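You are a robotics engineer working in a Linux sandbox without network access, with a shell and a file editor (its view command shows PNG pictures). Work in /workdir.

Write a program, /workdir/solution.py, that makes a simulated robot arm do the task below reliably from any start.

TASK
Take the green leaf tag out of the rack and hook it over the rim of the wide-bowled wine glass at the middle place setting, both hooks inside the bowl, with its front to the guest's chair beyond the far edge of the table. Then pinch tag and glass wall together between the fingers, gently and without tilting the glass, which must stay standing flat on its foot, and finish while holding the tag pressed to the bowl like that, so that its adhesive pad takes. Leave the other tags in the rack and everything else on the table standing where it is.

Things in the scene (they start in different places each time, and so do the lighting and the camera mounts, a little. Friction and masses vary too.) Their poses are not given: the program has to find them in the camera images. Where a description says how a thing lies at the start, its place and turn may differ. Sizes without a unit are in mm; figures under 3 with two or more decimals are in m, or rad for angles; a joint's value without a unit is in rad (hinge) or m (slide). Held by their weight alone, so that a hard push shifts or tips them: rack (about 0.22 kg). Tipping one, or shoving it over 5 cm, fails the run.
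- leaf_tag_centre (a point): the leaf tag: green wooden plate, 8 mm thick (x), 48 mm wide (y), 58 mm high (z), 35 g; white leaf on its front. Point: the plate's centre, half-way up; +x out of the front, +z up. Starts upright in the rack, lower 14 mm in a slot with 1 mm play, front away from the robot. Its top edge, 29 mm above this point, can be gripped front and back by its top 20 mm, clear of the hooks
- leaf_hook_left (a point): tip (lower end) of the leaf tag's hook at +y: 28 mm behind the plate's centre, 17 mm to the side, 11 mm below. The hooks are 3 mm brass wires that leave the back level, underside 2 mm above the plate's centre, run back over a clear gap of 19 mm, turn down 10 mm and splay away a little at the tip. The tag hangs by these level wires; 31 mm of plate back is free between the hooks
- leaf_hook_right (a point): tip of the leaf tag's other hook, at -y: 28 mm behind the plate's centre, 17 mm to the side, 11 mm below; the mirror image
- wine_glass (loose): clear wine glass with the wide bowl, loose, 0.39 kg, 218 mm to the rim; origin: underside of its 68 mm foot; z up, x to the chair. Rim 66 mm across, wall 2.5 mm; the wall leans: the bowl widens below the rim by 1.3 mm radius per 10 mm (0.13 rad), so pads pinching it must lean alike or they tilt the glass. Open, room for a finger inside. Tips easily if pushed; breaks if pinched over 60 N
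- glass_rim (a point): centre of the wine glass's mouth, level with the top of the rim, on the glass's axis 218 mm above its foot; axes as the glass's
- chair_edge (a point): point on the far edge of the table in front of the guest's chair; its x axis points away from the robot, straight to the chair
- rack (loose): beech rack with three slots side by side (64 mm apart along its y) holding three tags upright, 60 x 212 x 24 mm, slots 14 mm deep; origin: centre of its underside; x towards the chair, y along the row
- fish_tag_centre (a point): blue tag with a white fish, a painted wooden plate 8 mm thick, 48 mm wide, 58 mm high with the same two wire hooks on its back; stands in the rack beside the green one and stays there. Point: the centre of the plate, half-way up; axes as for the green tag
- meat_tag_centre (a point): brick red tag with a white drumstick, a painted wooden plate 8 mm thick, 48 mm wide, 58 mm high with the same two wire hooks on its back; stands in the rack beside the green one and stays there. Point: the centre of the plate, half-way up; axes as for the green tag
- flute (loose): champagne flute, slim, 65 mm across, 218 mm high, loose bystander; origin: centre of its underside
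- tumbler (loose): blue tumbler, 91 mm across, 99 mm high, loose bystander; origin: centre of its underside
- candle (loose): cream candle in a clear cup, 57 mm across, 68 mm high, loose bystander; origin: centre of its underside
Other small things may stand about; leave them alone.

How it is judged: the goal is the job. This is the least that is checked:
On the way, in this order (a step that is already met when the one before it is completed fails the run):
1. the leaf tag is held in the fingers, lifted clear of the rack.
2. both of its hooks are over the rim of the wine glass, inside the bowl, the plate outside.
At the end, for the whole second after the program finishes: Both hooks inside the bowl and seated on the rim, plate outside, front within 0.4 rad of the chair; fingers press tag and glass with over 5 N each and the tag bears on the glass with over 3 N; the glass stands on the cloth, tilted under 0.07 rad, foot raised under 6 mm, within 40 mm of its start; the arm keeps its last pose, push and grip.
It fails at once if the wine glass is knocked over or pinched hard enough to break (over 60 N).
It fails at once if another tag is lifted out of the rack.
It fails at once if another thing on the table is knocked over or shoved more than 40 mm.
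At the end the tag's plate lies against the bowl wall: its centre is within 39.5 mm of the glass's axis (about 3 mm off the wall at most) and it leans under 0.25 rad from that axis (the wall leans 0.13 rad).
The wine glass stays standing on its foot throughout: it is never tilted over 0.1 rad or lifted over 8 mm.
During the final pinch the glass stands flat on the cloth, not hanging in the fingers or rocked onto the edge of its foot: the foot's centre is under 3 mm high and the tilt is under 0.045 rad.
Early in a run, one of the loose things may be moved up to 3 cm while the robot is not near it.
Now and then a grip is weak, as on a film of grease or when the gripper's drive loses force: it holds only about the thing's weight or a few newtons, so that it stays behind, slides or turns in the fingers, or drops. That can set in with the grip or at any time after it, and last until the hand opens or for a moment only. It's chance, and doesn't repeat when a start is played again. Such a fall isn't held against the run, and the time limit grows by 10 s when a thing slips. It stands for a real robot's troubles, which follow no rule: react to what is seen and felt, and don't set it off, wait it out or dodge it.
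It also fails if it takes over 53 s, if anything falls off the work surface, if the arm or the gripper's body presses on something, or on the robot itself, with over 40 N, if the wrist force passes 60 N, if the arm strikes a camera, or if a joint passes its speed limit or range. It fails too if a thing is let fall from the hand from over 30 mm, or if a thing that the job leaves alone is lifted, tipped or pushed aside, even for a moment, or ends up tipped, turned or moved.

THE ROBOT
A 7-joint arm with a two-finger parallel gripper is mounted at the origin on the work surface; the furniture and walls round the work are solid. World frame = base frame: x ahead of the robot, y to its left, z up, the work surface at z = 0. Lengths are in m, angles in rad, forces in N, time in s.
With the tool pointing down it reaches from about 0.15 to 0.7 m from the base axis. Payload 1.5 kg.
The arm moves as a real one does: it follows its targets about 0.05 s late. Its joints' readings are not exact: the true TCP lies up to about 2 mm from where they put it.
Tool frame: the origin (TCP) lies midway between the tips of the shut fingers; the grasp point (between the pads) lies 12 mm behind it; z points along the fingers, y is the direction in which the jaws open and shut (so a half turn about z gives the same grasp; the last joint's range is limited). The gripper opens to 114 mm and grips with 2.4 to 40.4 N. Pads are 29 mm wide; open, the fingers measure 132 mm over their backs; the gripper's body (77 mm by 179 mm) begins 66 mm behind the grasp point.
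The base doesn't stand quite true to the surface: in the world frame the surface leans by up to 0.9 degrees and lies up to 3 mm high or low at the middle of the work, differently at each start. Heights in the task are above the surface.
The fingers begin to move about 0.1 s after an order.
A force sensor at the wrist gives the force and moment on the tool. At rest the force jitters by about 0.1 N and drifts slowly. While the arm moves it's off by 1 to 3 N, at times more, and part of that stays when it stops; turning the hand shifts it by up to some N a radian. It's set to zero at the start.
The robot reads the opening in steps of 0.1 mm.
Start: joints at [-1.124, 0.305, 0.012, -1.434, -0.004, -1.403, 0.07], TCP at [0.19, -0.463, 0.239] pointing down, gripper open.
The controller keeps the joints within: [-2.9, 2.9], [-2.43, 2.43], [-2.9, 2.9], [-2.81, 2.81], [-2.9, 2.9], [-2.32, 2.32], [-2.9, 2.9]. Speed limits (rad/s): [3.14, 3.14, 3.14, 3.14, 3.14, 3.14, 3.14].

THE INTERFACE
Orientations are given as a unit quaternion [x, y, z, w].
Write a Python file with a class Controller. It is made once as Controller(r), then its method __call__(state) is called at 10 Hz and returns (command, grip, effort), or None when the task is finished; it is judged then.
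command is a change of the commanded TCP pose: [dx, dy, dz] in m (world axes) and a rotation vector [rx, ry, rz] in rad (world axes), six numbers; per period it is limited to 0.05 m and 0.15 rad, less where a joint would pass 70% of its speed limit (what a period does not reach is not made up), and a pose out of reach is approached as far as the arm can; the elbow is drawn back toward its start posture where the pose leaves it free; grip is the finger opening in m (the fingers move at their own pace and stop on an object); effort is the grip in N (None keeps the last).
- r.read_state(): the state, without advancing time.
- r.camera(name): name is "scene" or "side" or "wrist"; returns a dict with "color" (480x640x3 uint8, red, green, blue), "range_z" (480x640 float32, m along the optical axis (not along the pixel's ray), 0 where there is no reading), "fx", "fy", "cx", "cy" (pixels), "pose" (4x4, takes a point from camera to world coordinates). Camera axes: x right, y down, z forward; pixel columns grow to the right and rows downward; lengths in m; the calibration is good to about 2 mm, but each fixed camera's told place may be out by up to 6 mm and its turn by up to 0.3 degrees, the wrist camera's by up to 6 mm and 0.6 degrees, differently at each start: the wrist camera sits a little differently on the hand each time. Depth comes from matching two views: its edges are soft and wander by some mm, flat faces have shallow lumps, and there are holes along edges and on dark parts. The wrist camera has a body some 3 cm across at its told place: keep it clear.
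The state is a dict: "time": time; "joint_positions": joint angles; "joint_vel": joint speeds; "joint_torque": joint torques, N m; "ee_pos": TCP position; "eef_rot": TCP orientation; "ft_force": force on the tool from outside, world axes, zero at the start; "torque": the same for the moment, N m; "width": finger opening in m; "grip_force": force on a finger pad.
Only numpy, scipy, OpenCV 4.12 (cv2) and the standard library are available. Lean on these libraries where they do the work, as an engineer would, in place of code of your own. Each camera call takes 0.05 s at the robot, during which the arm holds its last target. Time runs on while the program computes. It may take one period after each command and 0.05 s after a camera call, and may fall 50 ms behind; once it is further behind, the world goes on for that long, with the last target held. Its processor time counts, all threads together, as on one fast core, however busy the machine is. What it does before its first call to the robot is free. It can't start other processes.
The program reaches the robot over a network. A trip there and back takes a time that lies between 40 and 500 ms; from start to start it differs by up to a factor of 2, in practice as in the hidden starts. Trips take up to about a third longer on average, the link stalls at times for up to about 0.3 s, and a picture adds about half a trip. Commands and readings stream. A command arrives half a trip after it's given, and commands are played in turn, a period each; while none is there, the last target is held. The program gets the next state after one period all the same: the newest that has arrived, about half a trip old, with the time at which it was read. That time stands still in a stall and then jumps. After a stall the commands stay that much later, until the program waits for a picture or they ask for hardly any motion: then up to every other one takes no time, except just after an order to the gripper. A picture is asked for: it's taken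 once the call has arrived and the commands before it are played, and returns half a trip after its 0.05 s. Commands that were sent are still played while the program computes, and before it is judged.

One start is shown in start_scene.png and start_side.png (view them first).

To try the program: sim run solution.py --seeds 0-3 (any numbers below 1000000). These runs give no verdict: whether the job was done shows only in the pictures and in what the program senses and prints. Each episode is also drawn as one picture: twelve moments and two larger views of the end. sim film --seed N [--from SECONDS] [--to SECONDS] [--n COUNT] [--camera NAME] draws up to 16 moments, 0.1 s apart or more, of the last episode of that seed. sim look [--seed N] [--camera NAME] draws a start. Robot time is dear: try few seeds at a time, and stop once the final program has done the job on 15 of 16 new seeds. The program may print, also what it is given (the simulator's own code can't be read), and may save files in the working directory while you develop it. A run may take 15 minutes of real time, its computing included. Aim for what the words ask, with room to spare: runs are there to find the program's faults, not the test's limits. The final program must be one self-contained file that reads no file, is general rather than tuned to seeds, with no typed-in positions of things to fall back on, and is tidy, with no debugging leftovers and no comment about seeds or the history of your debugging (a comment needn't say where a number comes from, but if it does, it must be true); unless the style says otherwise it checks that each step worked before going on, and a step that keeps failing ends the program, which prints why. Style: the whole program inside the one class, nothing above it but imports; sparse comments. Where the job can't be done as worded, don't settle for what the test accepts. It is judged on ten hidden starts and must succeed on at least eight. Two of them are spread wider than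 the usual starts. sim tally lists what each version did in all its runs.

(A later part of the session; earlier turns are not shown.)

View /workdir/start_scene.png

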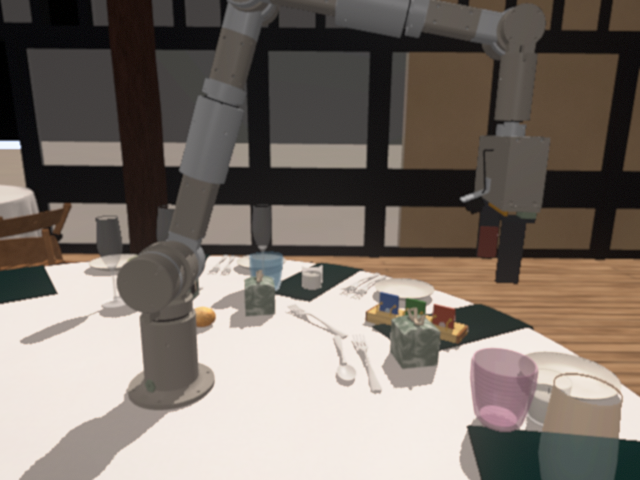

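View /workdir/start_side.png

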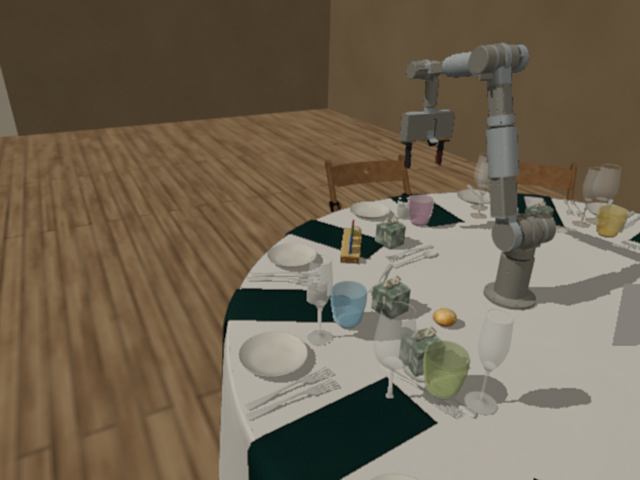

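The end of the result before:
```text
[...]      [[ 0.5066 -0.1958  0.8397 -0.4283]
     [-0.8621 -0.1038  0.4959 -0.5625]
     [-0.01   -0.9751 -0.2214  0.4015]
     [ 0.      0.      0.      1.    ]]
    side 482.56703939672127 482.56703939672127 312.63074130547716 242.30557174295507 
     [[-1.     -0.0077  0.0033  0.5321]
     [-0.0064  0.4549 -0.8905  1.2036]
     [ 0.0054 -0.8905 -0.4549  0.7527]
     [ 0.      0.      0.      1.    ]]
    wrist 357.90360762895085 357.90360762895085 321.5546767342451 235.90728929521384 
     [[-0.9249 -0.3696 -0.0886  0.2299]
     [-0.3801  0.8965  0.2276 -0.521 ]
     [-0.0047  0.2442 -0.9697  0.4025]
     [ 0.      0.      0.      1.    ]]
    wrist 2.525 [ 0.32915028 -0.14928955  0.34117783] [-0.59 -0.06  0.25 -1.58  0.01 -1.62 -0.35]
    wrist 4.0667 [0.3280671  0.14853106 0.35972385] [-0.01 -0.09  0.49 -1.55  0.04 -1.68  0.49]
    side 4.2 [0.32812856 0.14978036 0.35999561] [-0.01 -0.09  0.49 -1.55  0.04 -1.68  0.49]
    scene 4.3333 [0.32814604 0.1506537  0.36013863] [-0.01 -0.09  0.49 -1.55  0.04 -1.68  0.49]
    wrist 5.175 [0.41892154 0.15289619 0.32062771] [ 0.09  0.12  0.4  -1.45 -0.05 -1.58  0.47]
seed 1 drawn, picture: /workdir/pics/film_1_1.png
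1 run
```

```bash
cd /workdir; cat > v.py <<'E'
import pickle,sys,cv2,numpy as np
def cloud(c):
    v,u=np.mgrid[:480,:640]; z=c['range_z']
    P=np.stack([(u-c['cx'])/c['fx']*z,(v-c['cy'])/c['fy']*z,z],-1)
    return P@c['pose'][:3,:3].T+c['pose'][:3,3]
def show(log,out):
    rows=[]
    for n,c,st in log:
        P=cloud(c); h=cv2.applyColorMap(np.clip((P[...,2]+0.02)/0.27*255,0,255).astype(np.uint8),cv2.COLORMAP_TURBO); h[c['range_z']==0]=0
        rows.append(np.hstack([c['color'][...,::-1],h]))
    cv2.imwrite(out,np.vstack(rows))
if __name__=='__main__':
    log=pickle.load(open(sys.argv[1],'rb')); show([log[int(i)] for i in sys.argv[3:]],sys.argv[2])
E
python3 v.py d/s0.pkl a.png 3 4 7; python3 v.py d/s0.pkl b.png 0 1 5
```

View /workdir/a.png

View /workdir/b.png

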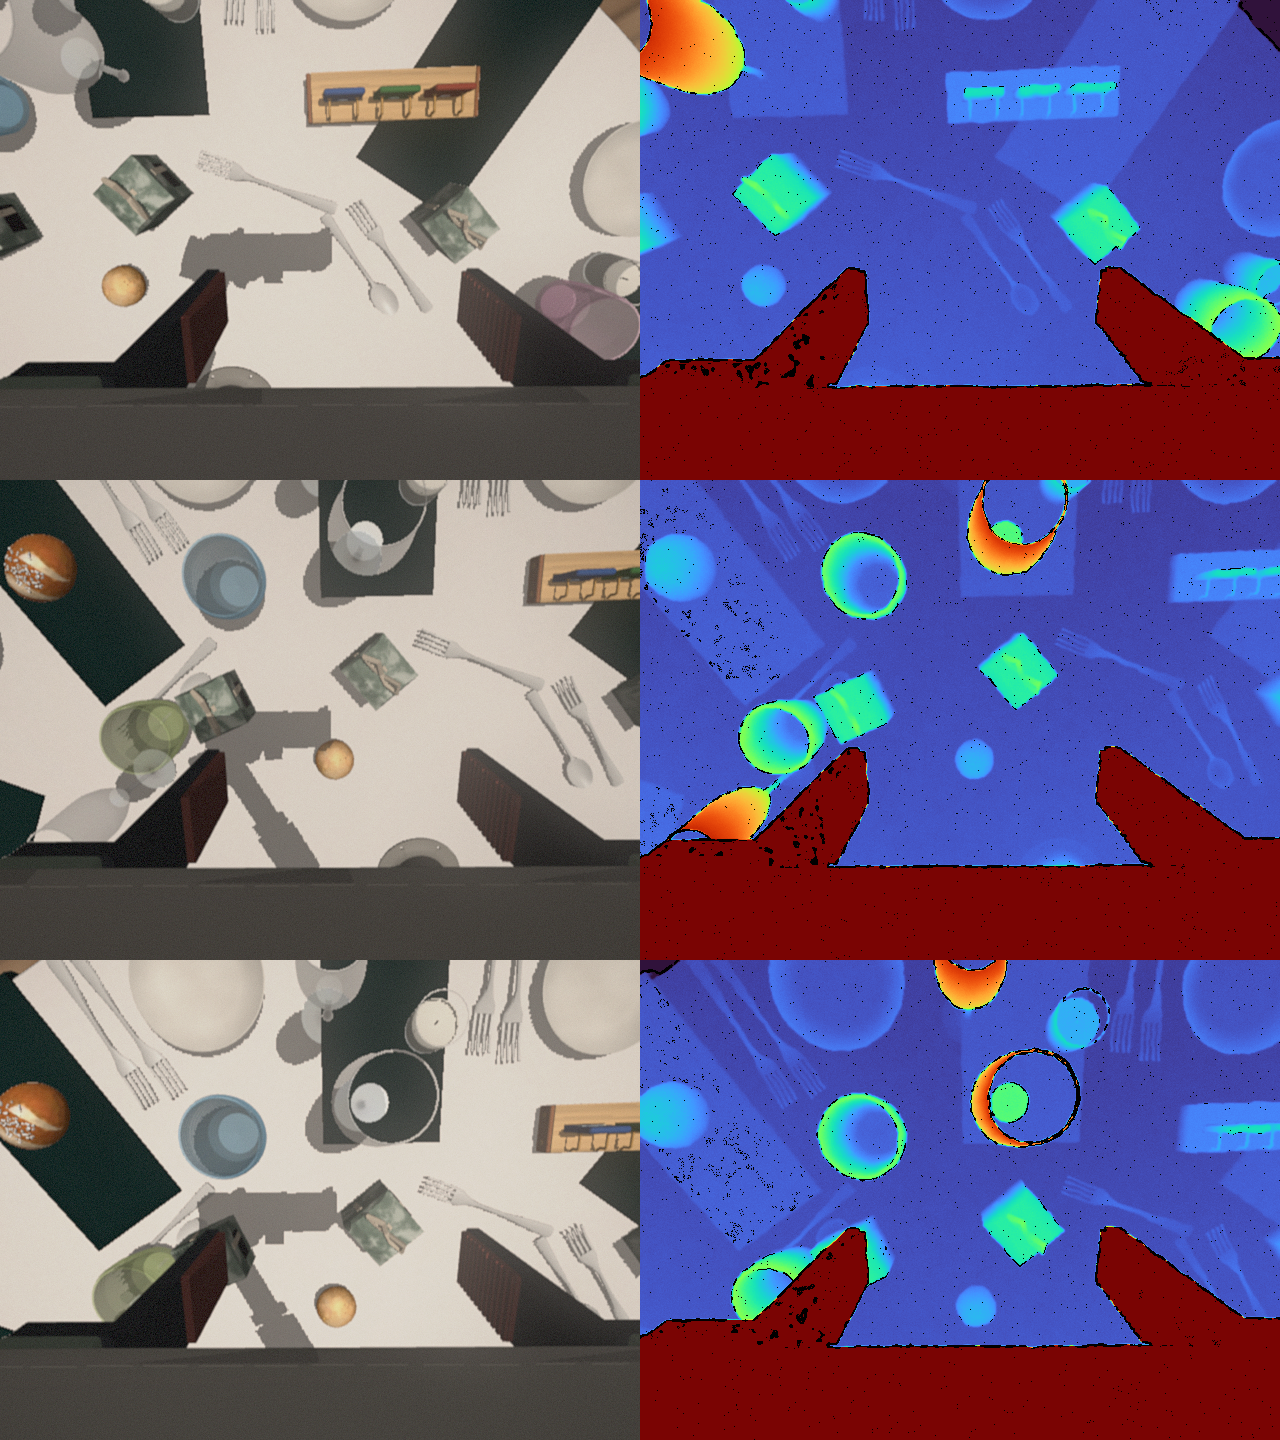

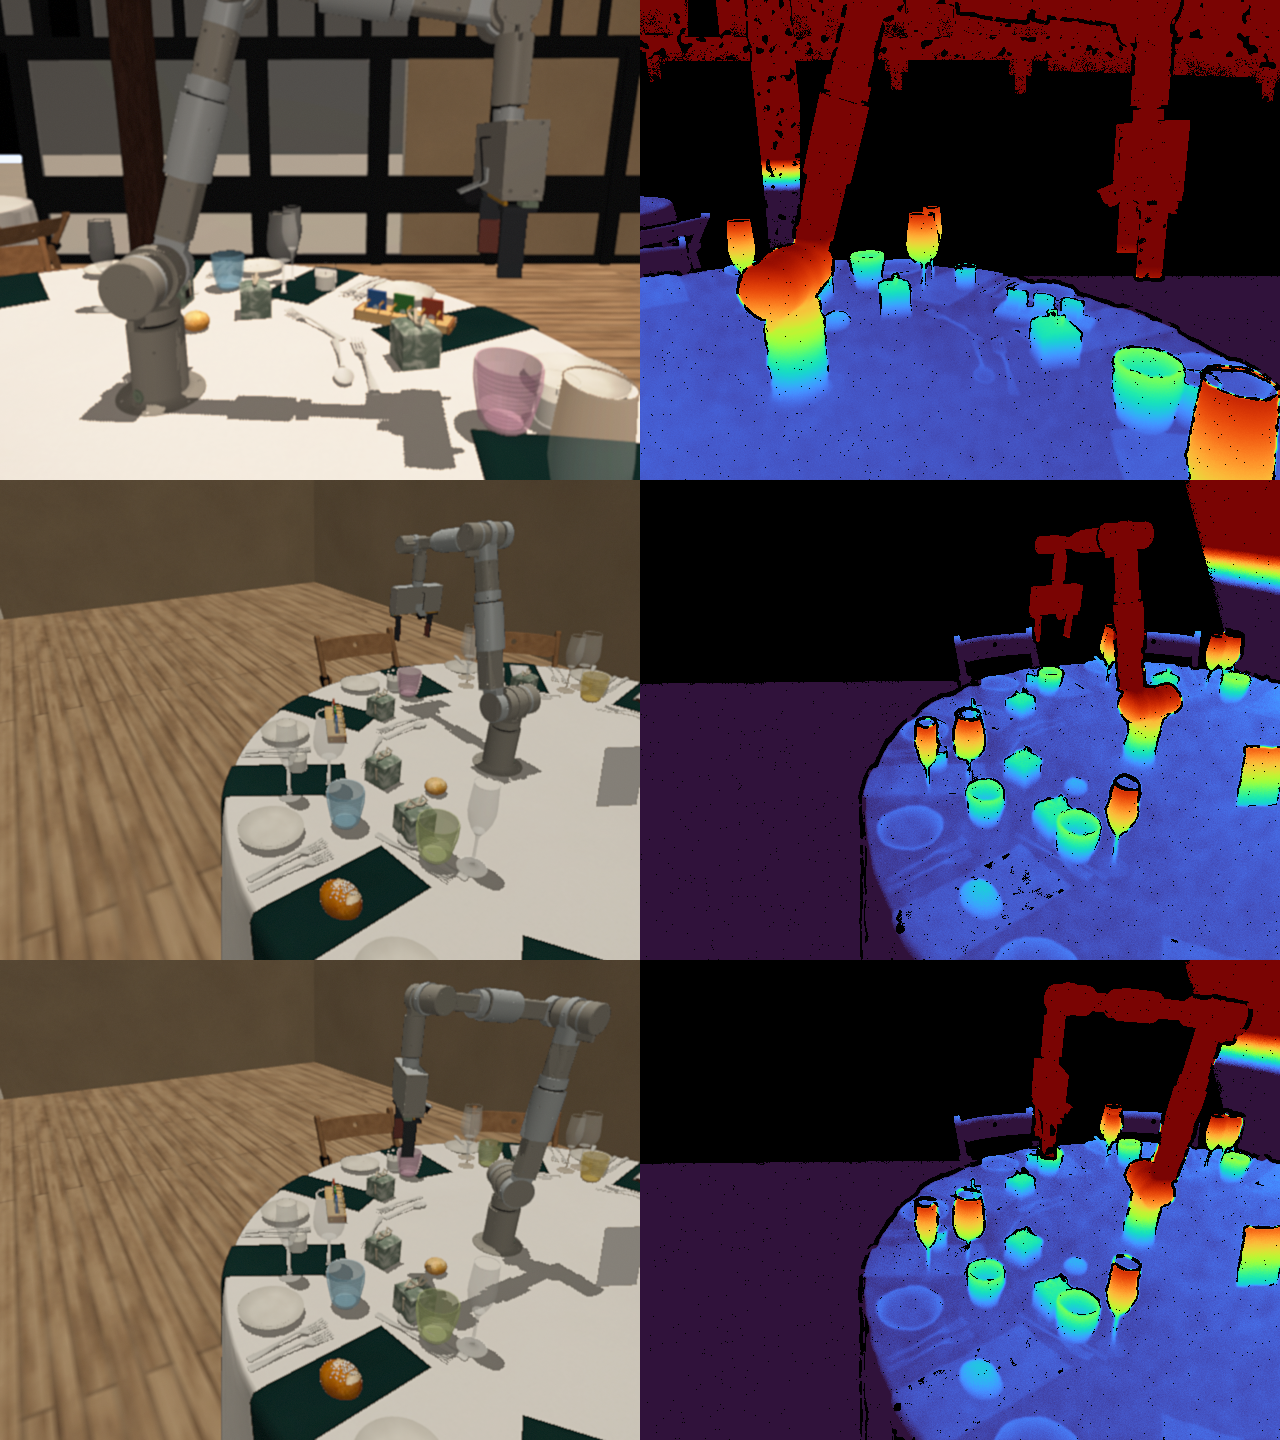

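```bash
cd /workdir; cat > g.py <<'E'
from v import *
from scipy.spatial.transform import Rotation as R
np.set_printoptions(precision=4,suppress=True,linewidth=150)
def scat(P,C,ax,lim,s=5000):
    (a0,a1),(b0,b1)=lim; W=int((a1-a0)*s);H=int((b1-b0)*s); im=np.full((H,W,3),255,np.uint8)
    st=0.01 if s>2000 else 0.1
    for t in np.arange(np.ceil(a0/st),a1/st): x=int((t*st-a0)*s); im[:,min(x,W-1)]=200 if t else 100; cv2.putText(im,'%d'%round(t*st*1000),(x,12),0,0.35,(0,0,0))
    for t in np.arange(np.ceil(b0/st),b1/st): y=int((b1-t*st)*s); im[min(y,H-1)]=200 if t else 100; cv2.putText(im,'%d'%round(t*st*1000),(0,y),0,0.35,(0,0,0))
    u=((P[:,ax[0]]-a0)*s).astype(int); v=((b1-P[:,ax[1]])*s).astype(int); k=(u>=0)&(u<W-1)&(v>=0)&(v<H-1)
    for du in (0,1):
      for dv in (0,1): im[v[k]+dv,u[k]+du]=C[k][:,::-1]
    return im
def hs(ims):
    H=max(i.shape[0] for i in ims); return np.hstack([np.pad(i,((0,H-i.shape[0]),(0,5),(0,0))) for i in ims])
def vs(ims):
    W=max(i.shape[1] for i in ims); return np.vstack([np.pad(i,((0,5),(0,W-i.shape[1]),(0,0))) for i in ims])
def totool(P,st): return (P-st['ee_pos'])@R.from_quat(st['eef_rot']).as_matrix()
if __name__=='__main__':
    log=pickle.load(open('d/s0.pkl','rb'))
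    for n,c,st in log:
        if n=='wrist':
            T=np.eye(4);T[:3,:3]=R.from_quat(st['eef_rot']).as_matrix();T[:3,3]=st['ee_pos']; M=np.linalg.inv(T)@c['pose']; print(M[:3,3],R.from_matrix(M[:3,:3]).as_euler('xyz'))
    n,c,st=log[2]; k=c['range_z']>0; P=totool(cloud(c)[k],st); C=np.clip(c['color'][k]*2.0,0,200).astype(np.uint8); k=P[:,2]<0.02;P=P[k];C=C[k]
    a=hs([scat(P,C,(1,2),((-.09,.09),(-.1,.01))),scat(P,C,(0,2),((-.04,.05),(-.1,.01)))])
    b=scat(P[P[:,2]>-0.06],C[P[:,2]>-0.06],(1,0),((-.09,.09),(-.03,.03)))
    cv2.imwrite('a.png',vs([a,b,cv2.resize(np.clip(c['color'][250:400,100:580,::-1]*2.0,0,255).astype(np.uint8),None,fx=3,fy=3,interpolation=cv2.INTER_CUBIC)]))
    Ps=[];Cs=[]
    for n,c,st in log:
        k=c['range_z']>0; P=cloud(c)[k]; C=c['color'][k]; k=(P[:,2]>-0.03)&(P[:,2]<0.225); Ps.append(P[k]);Cs.append(C[k])
    P=np.vstack(Ps);C=np.vstack(Cs); o=np.argsort(P[:,2]); 
    a=scat(P[o],(C[o]*.8).astype(np.uint8),(0,1),((-.5,.9),(-.8,.8)),600)
    ims=[]
    for i in (1,3,4,7):
        P=Ps[i]; k=(np.hypot(P[:,0]-.51,P[:,1]-.105)<.06)&(P[:,2]>.1); P=P[k]
        from scipy.optimize import least_squares
        Q=P[(P[:,2]>.185)&(P[:,2]<.21)]
        f=least_squares(lambda x:np.hypot(Q[:,0]-x[0],Q[:,1]-x[1])-(x[2]+.13*(.218-Q[:,2])),[.51,.1,.032],loss='soft_l1',f_scale=.001); print(i,f.x,len(Q))
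        ims.append(scat(np.c_[np.hypot(*(P[:,:2]-f.x[:2]).T),P[:,2]],np.zeros((len(P),3),np.uint8),(0,1),((0,.06),(.1,.23)),3500))
    cv2.imwrite('b.png',hs([a,vs([hs(ims[:2]),hs(ims[2:])])]))
E
python3 g.py
```

View /workdir/a.png

View /workdir/b.png

```text
[ 0.0691 -0.0146 -0.1641] [-0.2473 -0.0005  1.5708]
[ 0.0686 -0.0123 -0.1641] [-0.2468  0.0005  1.5759]
[ 0.0697 -0.0146 -0.1641] [-0.2436 -0.0018  1.5713]
[ 0.0688 -0.0129 -0.1632] [-0.2528  0.0014  1.5741]
1 [0.4965 0.1168 0.0254] 264
3 [0.4915 0.1171 0.0323] 2420
4 [0.4905 0.1159 0.0309] 1072
7 [0.4916 0.114  0.0328] 654
```

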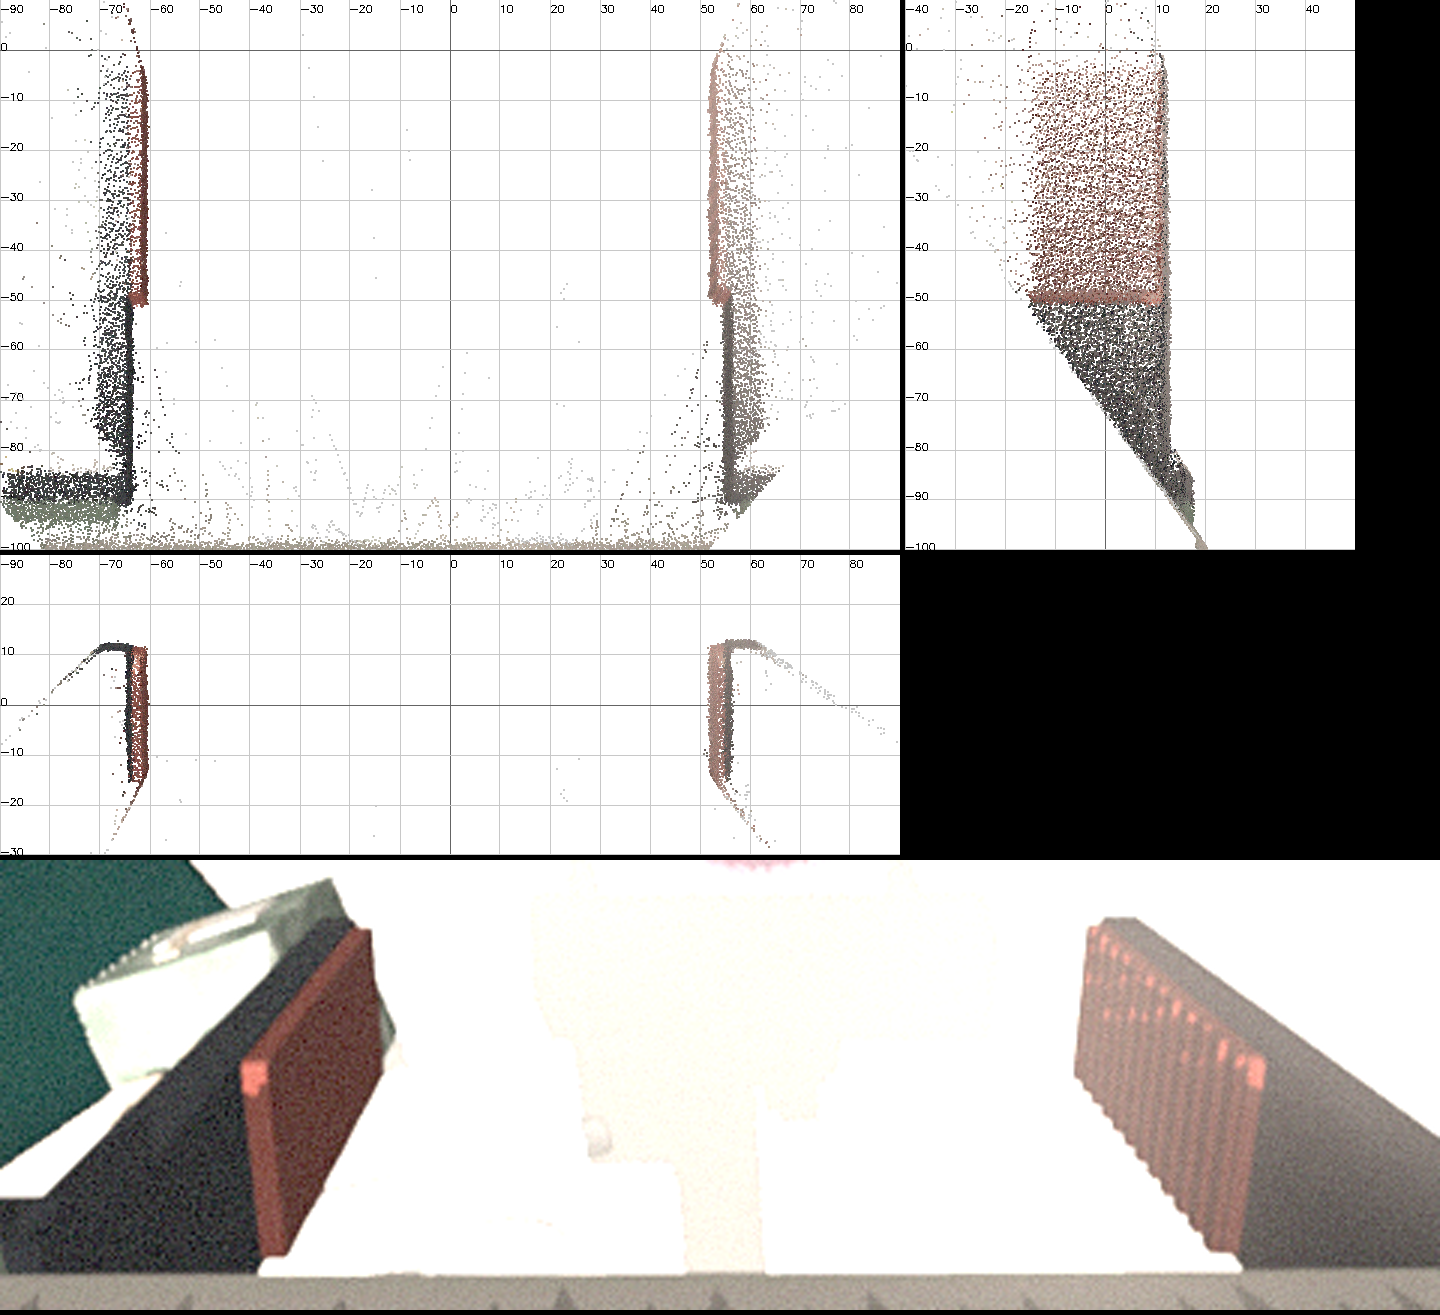

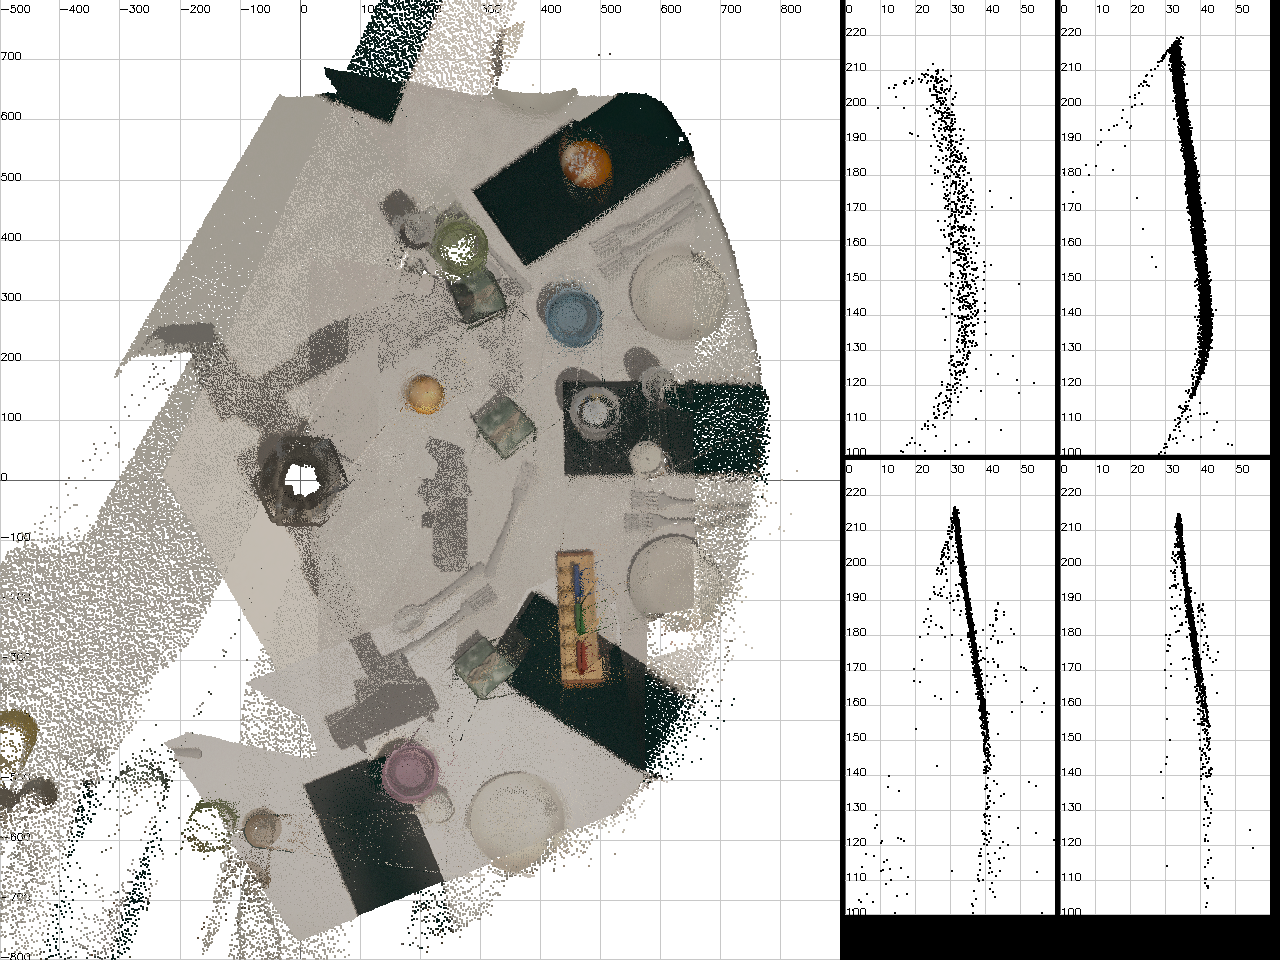

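```bash
cd /workdir; for s in 0 2 3 4 5 6 7 8 9 10 11 12; do sim look --seed $s --camera side; done > looks.txt; python3 - <<'E'
import cv2,numpy as np
f=[l.split()[-1] for l in open('looks.txt')]
im=[cv2.resize(cv2.imread(x)[150:480,180:600],None,fx=1.15,fy=1.15) for x in f]
cv2.imwrite('a.png',np.vstack([np.hstack(im[i:i+3]) for i in range(0,12,3)]))
E
```

View /workdir/a.png

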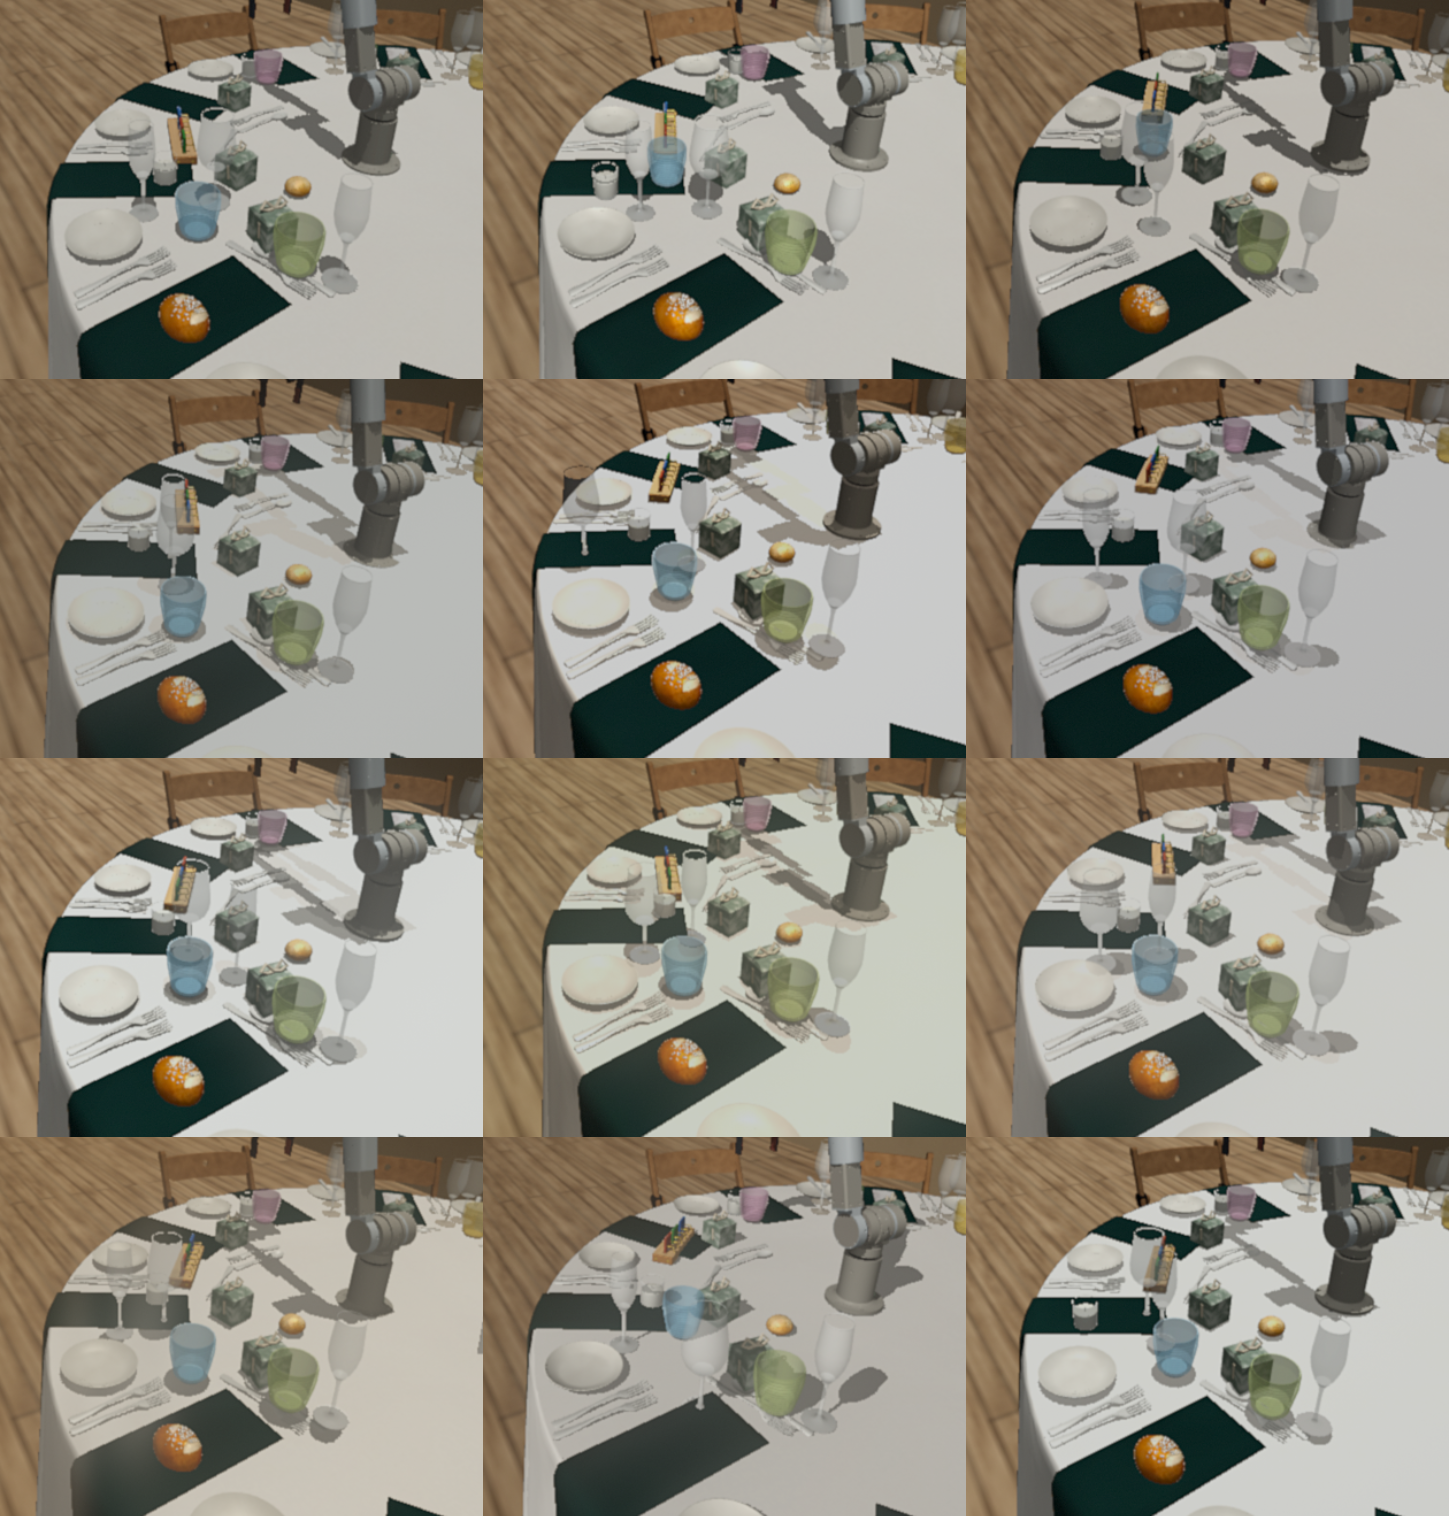

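```bash
cd /workdir; cat > t.py <<'E'
from g import *
log=pickle.load(open('d/s0.pkl','rb'))
n,c,st=log[2]
T=np.eye(4);T[:3,:3]=R.from_quat(st['eef_rot']).as_matrix();T[:3,3]=st['ee_pos']; M=np.linalg.inv(T)@c['pose']
for n,c,st in log:
  if n!='wrist': continue
  c=dict(c,pose=M); P=cloud(c)[c['range_z']>0]
  for s,y0 in((-1,-.061),(1,.052)):
    f=P[(abs(P[:,1]-y0)<.002)&(abs(P[:,0]+.002)<.009)&(abs(P[:,2]+.027)<.017)]
    A=np.c_[f[:,0]+.002,f[:,2]+.027,np.ones(len(f))]; a=np.linalg.lstsq(A,f[:,1],rcond=None)[0]
    g=P[(abs(P[:,1]-y0-s*.005)<.0015)&(abs(P[:,0]-.012)<.003)&(abs(P[:,2]+.04)<.03)]
    b=np.polyfit(g[:,2]+.04,g[:,0],1)
    h=P[(abs(P[:,1]-y0-s*.0015)<.0007)&(abs(P[:,0]+.002)<.009)&(abs(P[:,2]+.05)<.003)]
    print(s,a*[1,1,1000],b*[1,1000],np.median(h[:,2])*1000,len(h))
def hit(u,v,ax,val):
    d=M[:3,:3]@[(u-c['cx'])/c['fx'],(v-c['cy'])/c['fy'],1]; return 1000*(M[:3,3]+d*(val-M[ax,3])/d[ax])
px=lambda x,y:(100+(x+.5)/3-.5,250+(y-860+.5)/3-.5)
for p in [(371,931),(384,1072),(266,1066),(287,1255)]: print(hit(*px(*p),1,-.0611))
for p in [(1088,929),(1075,1076),(1200,1249)]: print(hit(*px(*p),1,.0522))
for p in [(320,918),(349,918),(1103,918),(1136,918)]: print(hit(*px(*p),0,.012))
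E
python3 t.py
```

```text
-1 [ -0.0148   0.0069 -61.2185] [ 0.0035 11.5862] -49.6179819657006 186
1 [-0.0097 -0.0037 52.5994] [ 0.0116 12.0018] -48.72159184444548 234
-1 [ -0.0306  -0.0031 -61.1849] [-0.     11.6317] -49.69214811605814 177
1 [-0.0102 -0.006  52.4654] [ 0.0131 12.0049] -49.11231438822006 235
-1 [ -0.0205   0.003  -61.2228] [ 0.0038 11.6671] -49.74522411854633 163
1 [ 0.011  -0.0032 52.4974] [ 0.0104 11.9718] -48.91053794471807 249
-1 [ -0.0102  -0.003  -61.1565] [ 0.0016 11.6262] -49.68843222227367 176
1 [-0.0169 -0.0047 52.4875] [ 0.012  11.9954] -48.90616906969464 255
[ 10.4563 -61.1     -4.2799]
[-14.7978 -61.1     -2.6025]
[ 10.6093 -61.1    -50.0553]
[-15.1269 -61.1    -49.4129]
[10.5472 52.2    -3.5672]
[-14.5837  52.2     -4.3453]
[-15.9705  52.2    -47.0384]
[ 12.     -69.5701  -2.5248]
[ 12.     -64.9613  -2.5229]
[12.     54.8595 -2.4744]
[12.     60.1034 -2.4722]
```

```bash
cd /workdir; cat > survey2.py <<'E'
import numpy as np, pickle, time, os, cv2
from scipy.spatial.transform import Rotation as R
from scipy.optimize import least_squares
from scipy.spatial import cKDTree
def cloud(c,T):
    v,u=np.mgrid[:480,:640]; z=c['range_z']
    P=np.stack([(u-c['cx'])/c['fx']*z,(v-c['cy'])/c['fy']*z,z],-1)
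    return P@T[:3,:3].T+T[:3,3]
def hand(yaw,lean=0): return R.from_euler('z',yaw)*R.from_euler('y',-lean)*R.from_matrix([[0,-1,0],[-1,0,0],[0,0,-1]])
def Tof(st):
    T=np.eye(4);T[:3,:3]=R.from_quat(st['eef_rot']).as_matrix();T[:3,3]=st['ee_pos'];return T
class Controller:
    def __init__(s,r):
        s.r=r; s.g=s.run(); s.log=[]; s.tr=[]; s.w=0.114; s.e=15
    def __call__(s,st):
        s.st=st
        o=next(s.g,None)
        s.tr.append((st,s.p.copy(),s.R.as_quat(),s.w))
        if o is None: pickle.dump((s.log,s.tr),open('d/r%d.pkl'%len(os.listdir('d')),'wb')); return None
        return o,s.w,s.e
    def snap(s,n):
        c=s.r.camera(n); st=s.r.read_state(); s.log.append((n,c,st)); print(n,st['time'],((st['ee_pos']-s.p)*1000).round(1),st['joint_positions'].round(2),st['ft_force'].round(2),st['width'],st['grip_force']); return c
    def move(s,p,Rt,v=0.03,wait=4):
        p0=s.p;R0=s.R;d=np.array(p)-s.p; w=(Rt*s.R.inv()).as_rotvec()
        n=int(np.ceil(max(np.linalg.norm(d)/v*1.57,np.linalg.norm(w)/0.1*1.57,3)))
        f=.5-.5*np.cos(np.linspace(0,np.pi,n+1))
        for a,b in zip(f,f[1:]):
            s.p=p0+b*d; s.R=R.from_rotvec(w*b)*R0
            yield np.r_[d,w]*(b-a)
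        for i in range(wait): yield np.zeros(6)
    def wc(s):
        c=s.snap('wrist'); P=cloud(c,c['pose']@s.fix); return c,P
    def tag(s):
        c,P=s.wc(); h=cv2.cvtColor(c['color'],cv2.COLOR_RGB2HSV)
        m=(abs(h[...,0]-62.)<14)&(h[...,1]>100)&(c['range_z']>0)&(P[...,2]>.04)&(P[...,2]<.08)
        n,l,stt,_=cv2.connectedComponentsWithStats(m.astype(np.uint8)); Q=P[l==1+np.argmax(stt[1:,4])]
        top=np.percentile(Q[:,2],85); Q=Q[Q[:,2]>top-.005]
        ax=np.linalg.svd(Q[:,:2]-Q[:,:2].mean(0),full_matrices=False)[2][0]; ax*=np.sign(ax[1])
        t=(Q[:,:2]-Q[:,:2].mean(0))@ax; cen=Q[:,:2].mean(0)+ax*np.percentile(t,[1,99]).mean()
        print('tag',cen,top,np.arctan2(-ax[0],ax[1]),np.ptp(t))
        return np.r_[cen,top],np.arctan2(-ax[0],ax[1])
    def glass(s,P):
        P=P[(P[:,2]>.135)&(P[:,2]<.205)&(P[:,0]>.25)&(P[:,0]<.8)&(abs(P[:,1])<.6)]
        P=P[np.unique((P//.005).astype(int)@[1000000,1000,1],return_index=True)[1]]
        Rr=np.minimum(.033+.13*(.218-P[:,2]),.0415)
        G=np.mgrid[.25:.8:.004,-.3:.6:.004].reshape(2,-1).T
        D=cKDTree(G).sparse_distance_matrix(cKDTree(P[:,:2]),.05,output_type='ndarray')
        e=D['v']-Rr[D['j']]; sc=np.bincount(D['i'],np.exp(-(e/.004)**2)-1.5*(e<-.008),len(G))
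        print('glass',G[sc.argmax()],sc.max()); return G[sc.argmax()]
    def run(s):
        s.p=np.array(s.st['ee_pos']); s.R=R.from_quat(s.st['eef_rot'])
        A=[s.snap('scene'),s.snap('side')]
        g=s.glass(np.vstack([cloud(c,c['pose'])[c['range_z']>0] for c in A]))
        c=s.snap('wrist'); M=np.linalg.inv(Tof(s.log[-1][2]))@c['pose']; P=cloud(c,M)[c['range_z']>0]
        P=P[(P[:,2]<0)&(P[:,2]>-.075)&(abs(P[:,0])<.025)]
        f=P[(abs(P[:,2]+.024)<.014)&(abs(P[:,0])<.005)]
        oy=(np.median(f[f[:,1]>0,1])+np.median(f[f[:,1]<0,1]))/2
        y=abs(P[:,1]-oy); ox=np.median(P[(abs(y-.063)<.0015)&(P[:,0]>.004),0])-.0143
        oz=np.median(P[(abs(y-.0585)<.0006)&(abs(P[:,0]-ox)<.009)&(P[:,2]<-.038),2])+.047
        print('off',ox,oy,oz); M2=M.copy(); M2[:3,3]-=[ox,oy,oz]; s.fix=np.linalg.inv(M)@M2
        yield from s.move([0.40,-0.15,0.33],hand(0),.04)
        t,yaw=s.tag(); s.w=.04
        yield from s.move(t+[0,0,.03],hand(yaw))
        t,yaw=s.tag()
        yield from s.move(t+[0,0,-.018],hand(yaw),.015)
        s.wc(); s.w=0
        for i in range(8): yield np.zeros(6)
        s.wc()
        yield from s.move(t+[0,0,.03],hand(yaw),.015)
        s.wc()
        yield from s.move([t[0],t[1],.30],hand(yaw),.03,0)
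        yield from s.move([g[0]+.04,g[1],.30],hand(0,.138),.03)
        c,P=s.wc(); g=s.glass(P[c['range_z']>0])
        yield from s.move([g[0]+.036,g[1],.27],hand(0,.138),.02)
        c,P=s.wc(); g=s.glass(P[c['range_z']>0])
        for i in range(10): yield np.zeros(6)
        s.wc()
E
sim run survey2.py --seeds 3-5
```

```text
seed 3: ran (15.74 s, 0.1 s of it while the program computed)
  peaks (forces smoothed over 0.04 s; joint_speed as a share of its limit): {'wrist_N': 1.59, 'joint_speed': 0.42}
  printed:
    scene 0.1167 [-0.1 -0.   0. ] [-1.12  0.3   0.01 -1.44  0.   -1.4   0.07] [-0.49 -0.15 -0.23] 0.11424 0.0
    side 0.2667 [-0. -0.  0.] [-1.12  0.3   0.01 -1.44  0.   -1.4   0.07] [-0.32  0.14 -0.11] 0.11424 0.0
    glass [0.494 0.188] 514.0038051283142
    wrist 0.5083 [-0.1 -0.   0. ] [-1.12  0.3   0.01 -1.44  0.   -1.4   0.07] [-0.4  -0.4   0.03] 0.11424 0.0
    off 0.00048555496254921657 -0.00028718526120577806 -0.004380076007921285
    wrist 2.6583 [-3.5 -2.6  2. ] [-0.46  0.1   0.2  -1.44 -0.02 -1.61  1.31] [-0.24 -0.26 -0.37] 0.114036 0.0
    tag [ 0.45031289 -0.31621706] 0.06093657770347451 -0.08700975700534212 0.04568490601870226
    wrist 4.8083 [-3.  -2.4  2.3] [-0.59  0.51  0.05 -1.53 -0.03 -1.1   1.13] [-0.42  0.01 -0.24] 0.039984 0.0
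    tag [ 0.45160029 -0.31860303] 0.061085034040901556 -0.07976128699278251 0.04713290373643256
    wrist 5.9583 [-3.4 -2.3  1.8] [-0.58  0.58  0.04 -1.58 -0.03 -0.99  1.12] [-0.15 -0.22 -0.22] 0.039984 0.0
    wrist 6.9083 [-3.9 -2.   1.9] [-0.58  0.58  0.03 -1.58 -0.02 -0.99  1.11] [-0.23 -0.13  0.35] 0.007956 14.996295422315598
    wrist 8.0583 [-3.4 -2.6  2.3] [-0.58  0.52  0.03 -1.52 -0.02 -1.1   1.11] [-0.09 -0.42 -0.57] 0.007956 14.99617025256157
    wrist 12.4083 [-2.7 -4.7  2.1] [ 0.28  0.32  0.2  -1.25 -0.13 -1.46  2.06] [-0.16 -0.49 -0.42] 0.007956 14.996703118085861
    glass [0.494 0.188] 342.39931643890793
    wrist 13.2583 [-3.4 -2.8  1.2] [ 0.32  0.32  0.15 -1.33 -0.11 -1.38  2.06] [-0.75 -0.62 -0.98] 0.007956 14.996701329946518
    glass [0.494 0.188] 324.753390328827
    wrist 14.4083 [-3.4 -2.4  2.3] [ 0.35  0.33  0.11 -1.32 -0.1  -1.38  2.05] [-0.07 -0.27 -0.64] 0.007956 14.996683895587921
seed 4: ran (14.77 s, 0.09 s of it while the program computed)
  peaks (forces smoothed over 0.04 s; joint_speed as a share of its limit): {'wrist_N': 3.24, 'joint_speed': 0.45}
  printed:
    scene 0.1333 [0.2 0.1 0. ] [-1.13  0.3   0.01 -1.43  0.   -1.4   0.07] [0.54 0.16 0.06] 0.11424 0.0
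    side 0.2917 [ 0.   0.1 -0. ] [-1.13  0.3   0.01 -1.43  0.   -1.4   0.07] [ 0.26 -0.05  0.13] 0.11424 0.0
    glass [0.498 0.18 ] 456.12438108036935
    wrist 0.5667 [ 0.  -0.   0.1] [-1.13  0.3   0.01 -1.43  0.   -1.4   0.07] [-0.01  0.23 -0.21] 0.11424 0.0
    off 0.001344392131072722 -0.0003593326270831601 0.0028301895725390894
    wrist 2.7417 [-3.3 -2.4  0.3] [-0.46  0.1   0.19 -1.44 -0.02 -1.61  1.31] [-0.17  0.65  0.11] 0.114036 0.0
    tag [ 0.4662599  -0.16360664] 0.0698896963761977 0.6132830681223476 0.007801381870204898
    wrist 4.6167 [-2.7 -0.3 -0.4] [-0.38  0.38  0.14 -1.72 -0.07 -1.05  0.74] [ 0.13  0.2  -0.07] 0.039984 0.0
    tag [ 0.46447262 -0.15568239] 0.0698391503030586 0.9028075202194511 0.004294352760084849
    wrist 5.7833 [-1.4 -0.7 -0. ] [-0.35  0.43  0.13 -1.79 -0.08 -0.92  0.48] [0.21 0.03 0.34] 0.039984 0.13062738400549279
    wrist 6.75 [-3.2 -1.  -0. ] [-0.32  0.44  0.09 -1.79 -0.05 -0.92  0.46] [-1.96 -0.21  2.35] 0.007956 14.999228417873383
    wrist 7.9167 [-1.8 -1.1  1. ] [-0.3   0.38  0.06 -1.72 -0.03 -1.04  0.44] [ 0.52  0.38 -0.45] 0.007956 14.994986057281494
    wrist 11.3917 [-1.5 -1.3  0.3] [ 0.34  0.34  0.11 -1.23 -0.09 -1.46  2.01] [-0.29  0.43 -0.36] 0.007956 14.995538592338562
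    glass [0.498 0.18 ] 334.21803470194004
    wrist 12.2667 [-1.2 -0.3  0.1] [ 0.36  0.34  0.08 -1.31 -0.08 -1.37  2.02] [ 0.16  0.43 -0.54] 0.007956 14.995680302381516
    glass [0.498 0.18 ] 311.36371993469663
    wrist 13.4333 [-2.1 -0.9  0.8] [ 0.37  0.34  0.06 -1.31 -0.08 -1.37  2.01] [ 0.1   0.58 -0.32] 0.007956 14.995624423027039
seed 5: ran (15.52 s, 0.07 s of it while the program computed)
  peaks (forces smoothed over 0.04 s; joint_speed as a share of its limit): {'wrist_N': 1.54, 'joint_speed': 0.42}
  printed:
    scene 0.1167 [-0.1  0.   0. ] [-1.12  0.3   0.01 -1.43  0.   -1.4   0.07] [ 0.17 -0.05 -0.03] 0.11424 0.0
    side 0.2583 [-0.1  0.   0. ] [-1.12  0.3   0.01 -1.43  0.   -1.4   0.07] [-0.15 -0.35  0.07] 0.11424 0.0
    glass [0.666 0.108] 361.9102423413424
    wrist 0.4583 [-0.   0.1  0. ] [-1.12  0.3   0.01 -1.43  0.   -1.4   0.07] [0.22 0.08 0.08] 0.11424 0.0
    off 0.004309522170039187 0.001035923827950102 0.0001691795431813109
    wrist 2.6 [-3.4 -2.3  0.3] [-0.46  0.1   0.19 -1.44 -0.02 -1.61  1.31] [ 0.23 -0.19  0.19] 0.114036 0.0
    tag [ 0.44164303 -0.30708468] 0.061433913901688425 -0.19936172222671164 0.04598240338897175
    wrist 4.7417 [-3.1 -1.9  0.4] [-0.57  0.49  0.03 -1.57 -0.02 -1.08  1.24] [ 0.46 -0.09  0.06] 0.039984 0.0
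    tag [ 0.44405541 -0.30886414] 0.0611038905758702 -0.2026174834342558 0.04749951579960449
    wrist 5.8833 [-3.6 -1.8  0. ] [-0.56  0.56  0.02 -1.62 -0.02 -0.97  1.24] [ 0.35 -0.28  0.04] 0.039984 0.0
    wrist 6.8333 [-3.1 -2.   0.1] [-0.56  0.56  0.02 -1.62 -0.02 -0.97  1.24] [ 0.65 -0.38 -0.63] 0.007956 14.998839050531387
    wrist 7.975 [-3.7 -1.8  0.5] [-0.56  0.5   0.02 -1.56 -0.01 -1.09  1.24] [ 0.31  0.03 -0.54] 0.007956 14.99924048781395
    wrist 12.2167 [-3.4 -2.3  0.3] [ 0.14  0.76  0.24 -0.54 -0.21 -1.73  1.84] [ 0.42 -0.01 -0.37] 0.007956 15.000432282686234
    glass [0.662 0.108] 280.2162838279675
    wrist 13.0583 [-3.  -2.5  0.1] [ 0.14  0.71  0.19 -0.72 -0.16 -1.6   1.84] [ 0.23 -0.01 -0.52] 0.007956 15.000468492507935
    glass [0.662 0.112] 260.97775230438015
    wrist 14.2 [-3.7 -2.   1.4] [ 0.15  0.71  0.17 -0.72 -0.15 -1.6   1.84] [ 0.26 -0.   -0.53] 0.007956 15.000374168157578
seed 3 drawn, picture: /workdir/pics/film_4_3.png
seed 4 drawn, picture: /workdir/pics/film_4_4.png
seed 5 drawn, picture: /workdir/pics/film_4_5.png
3 run
```

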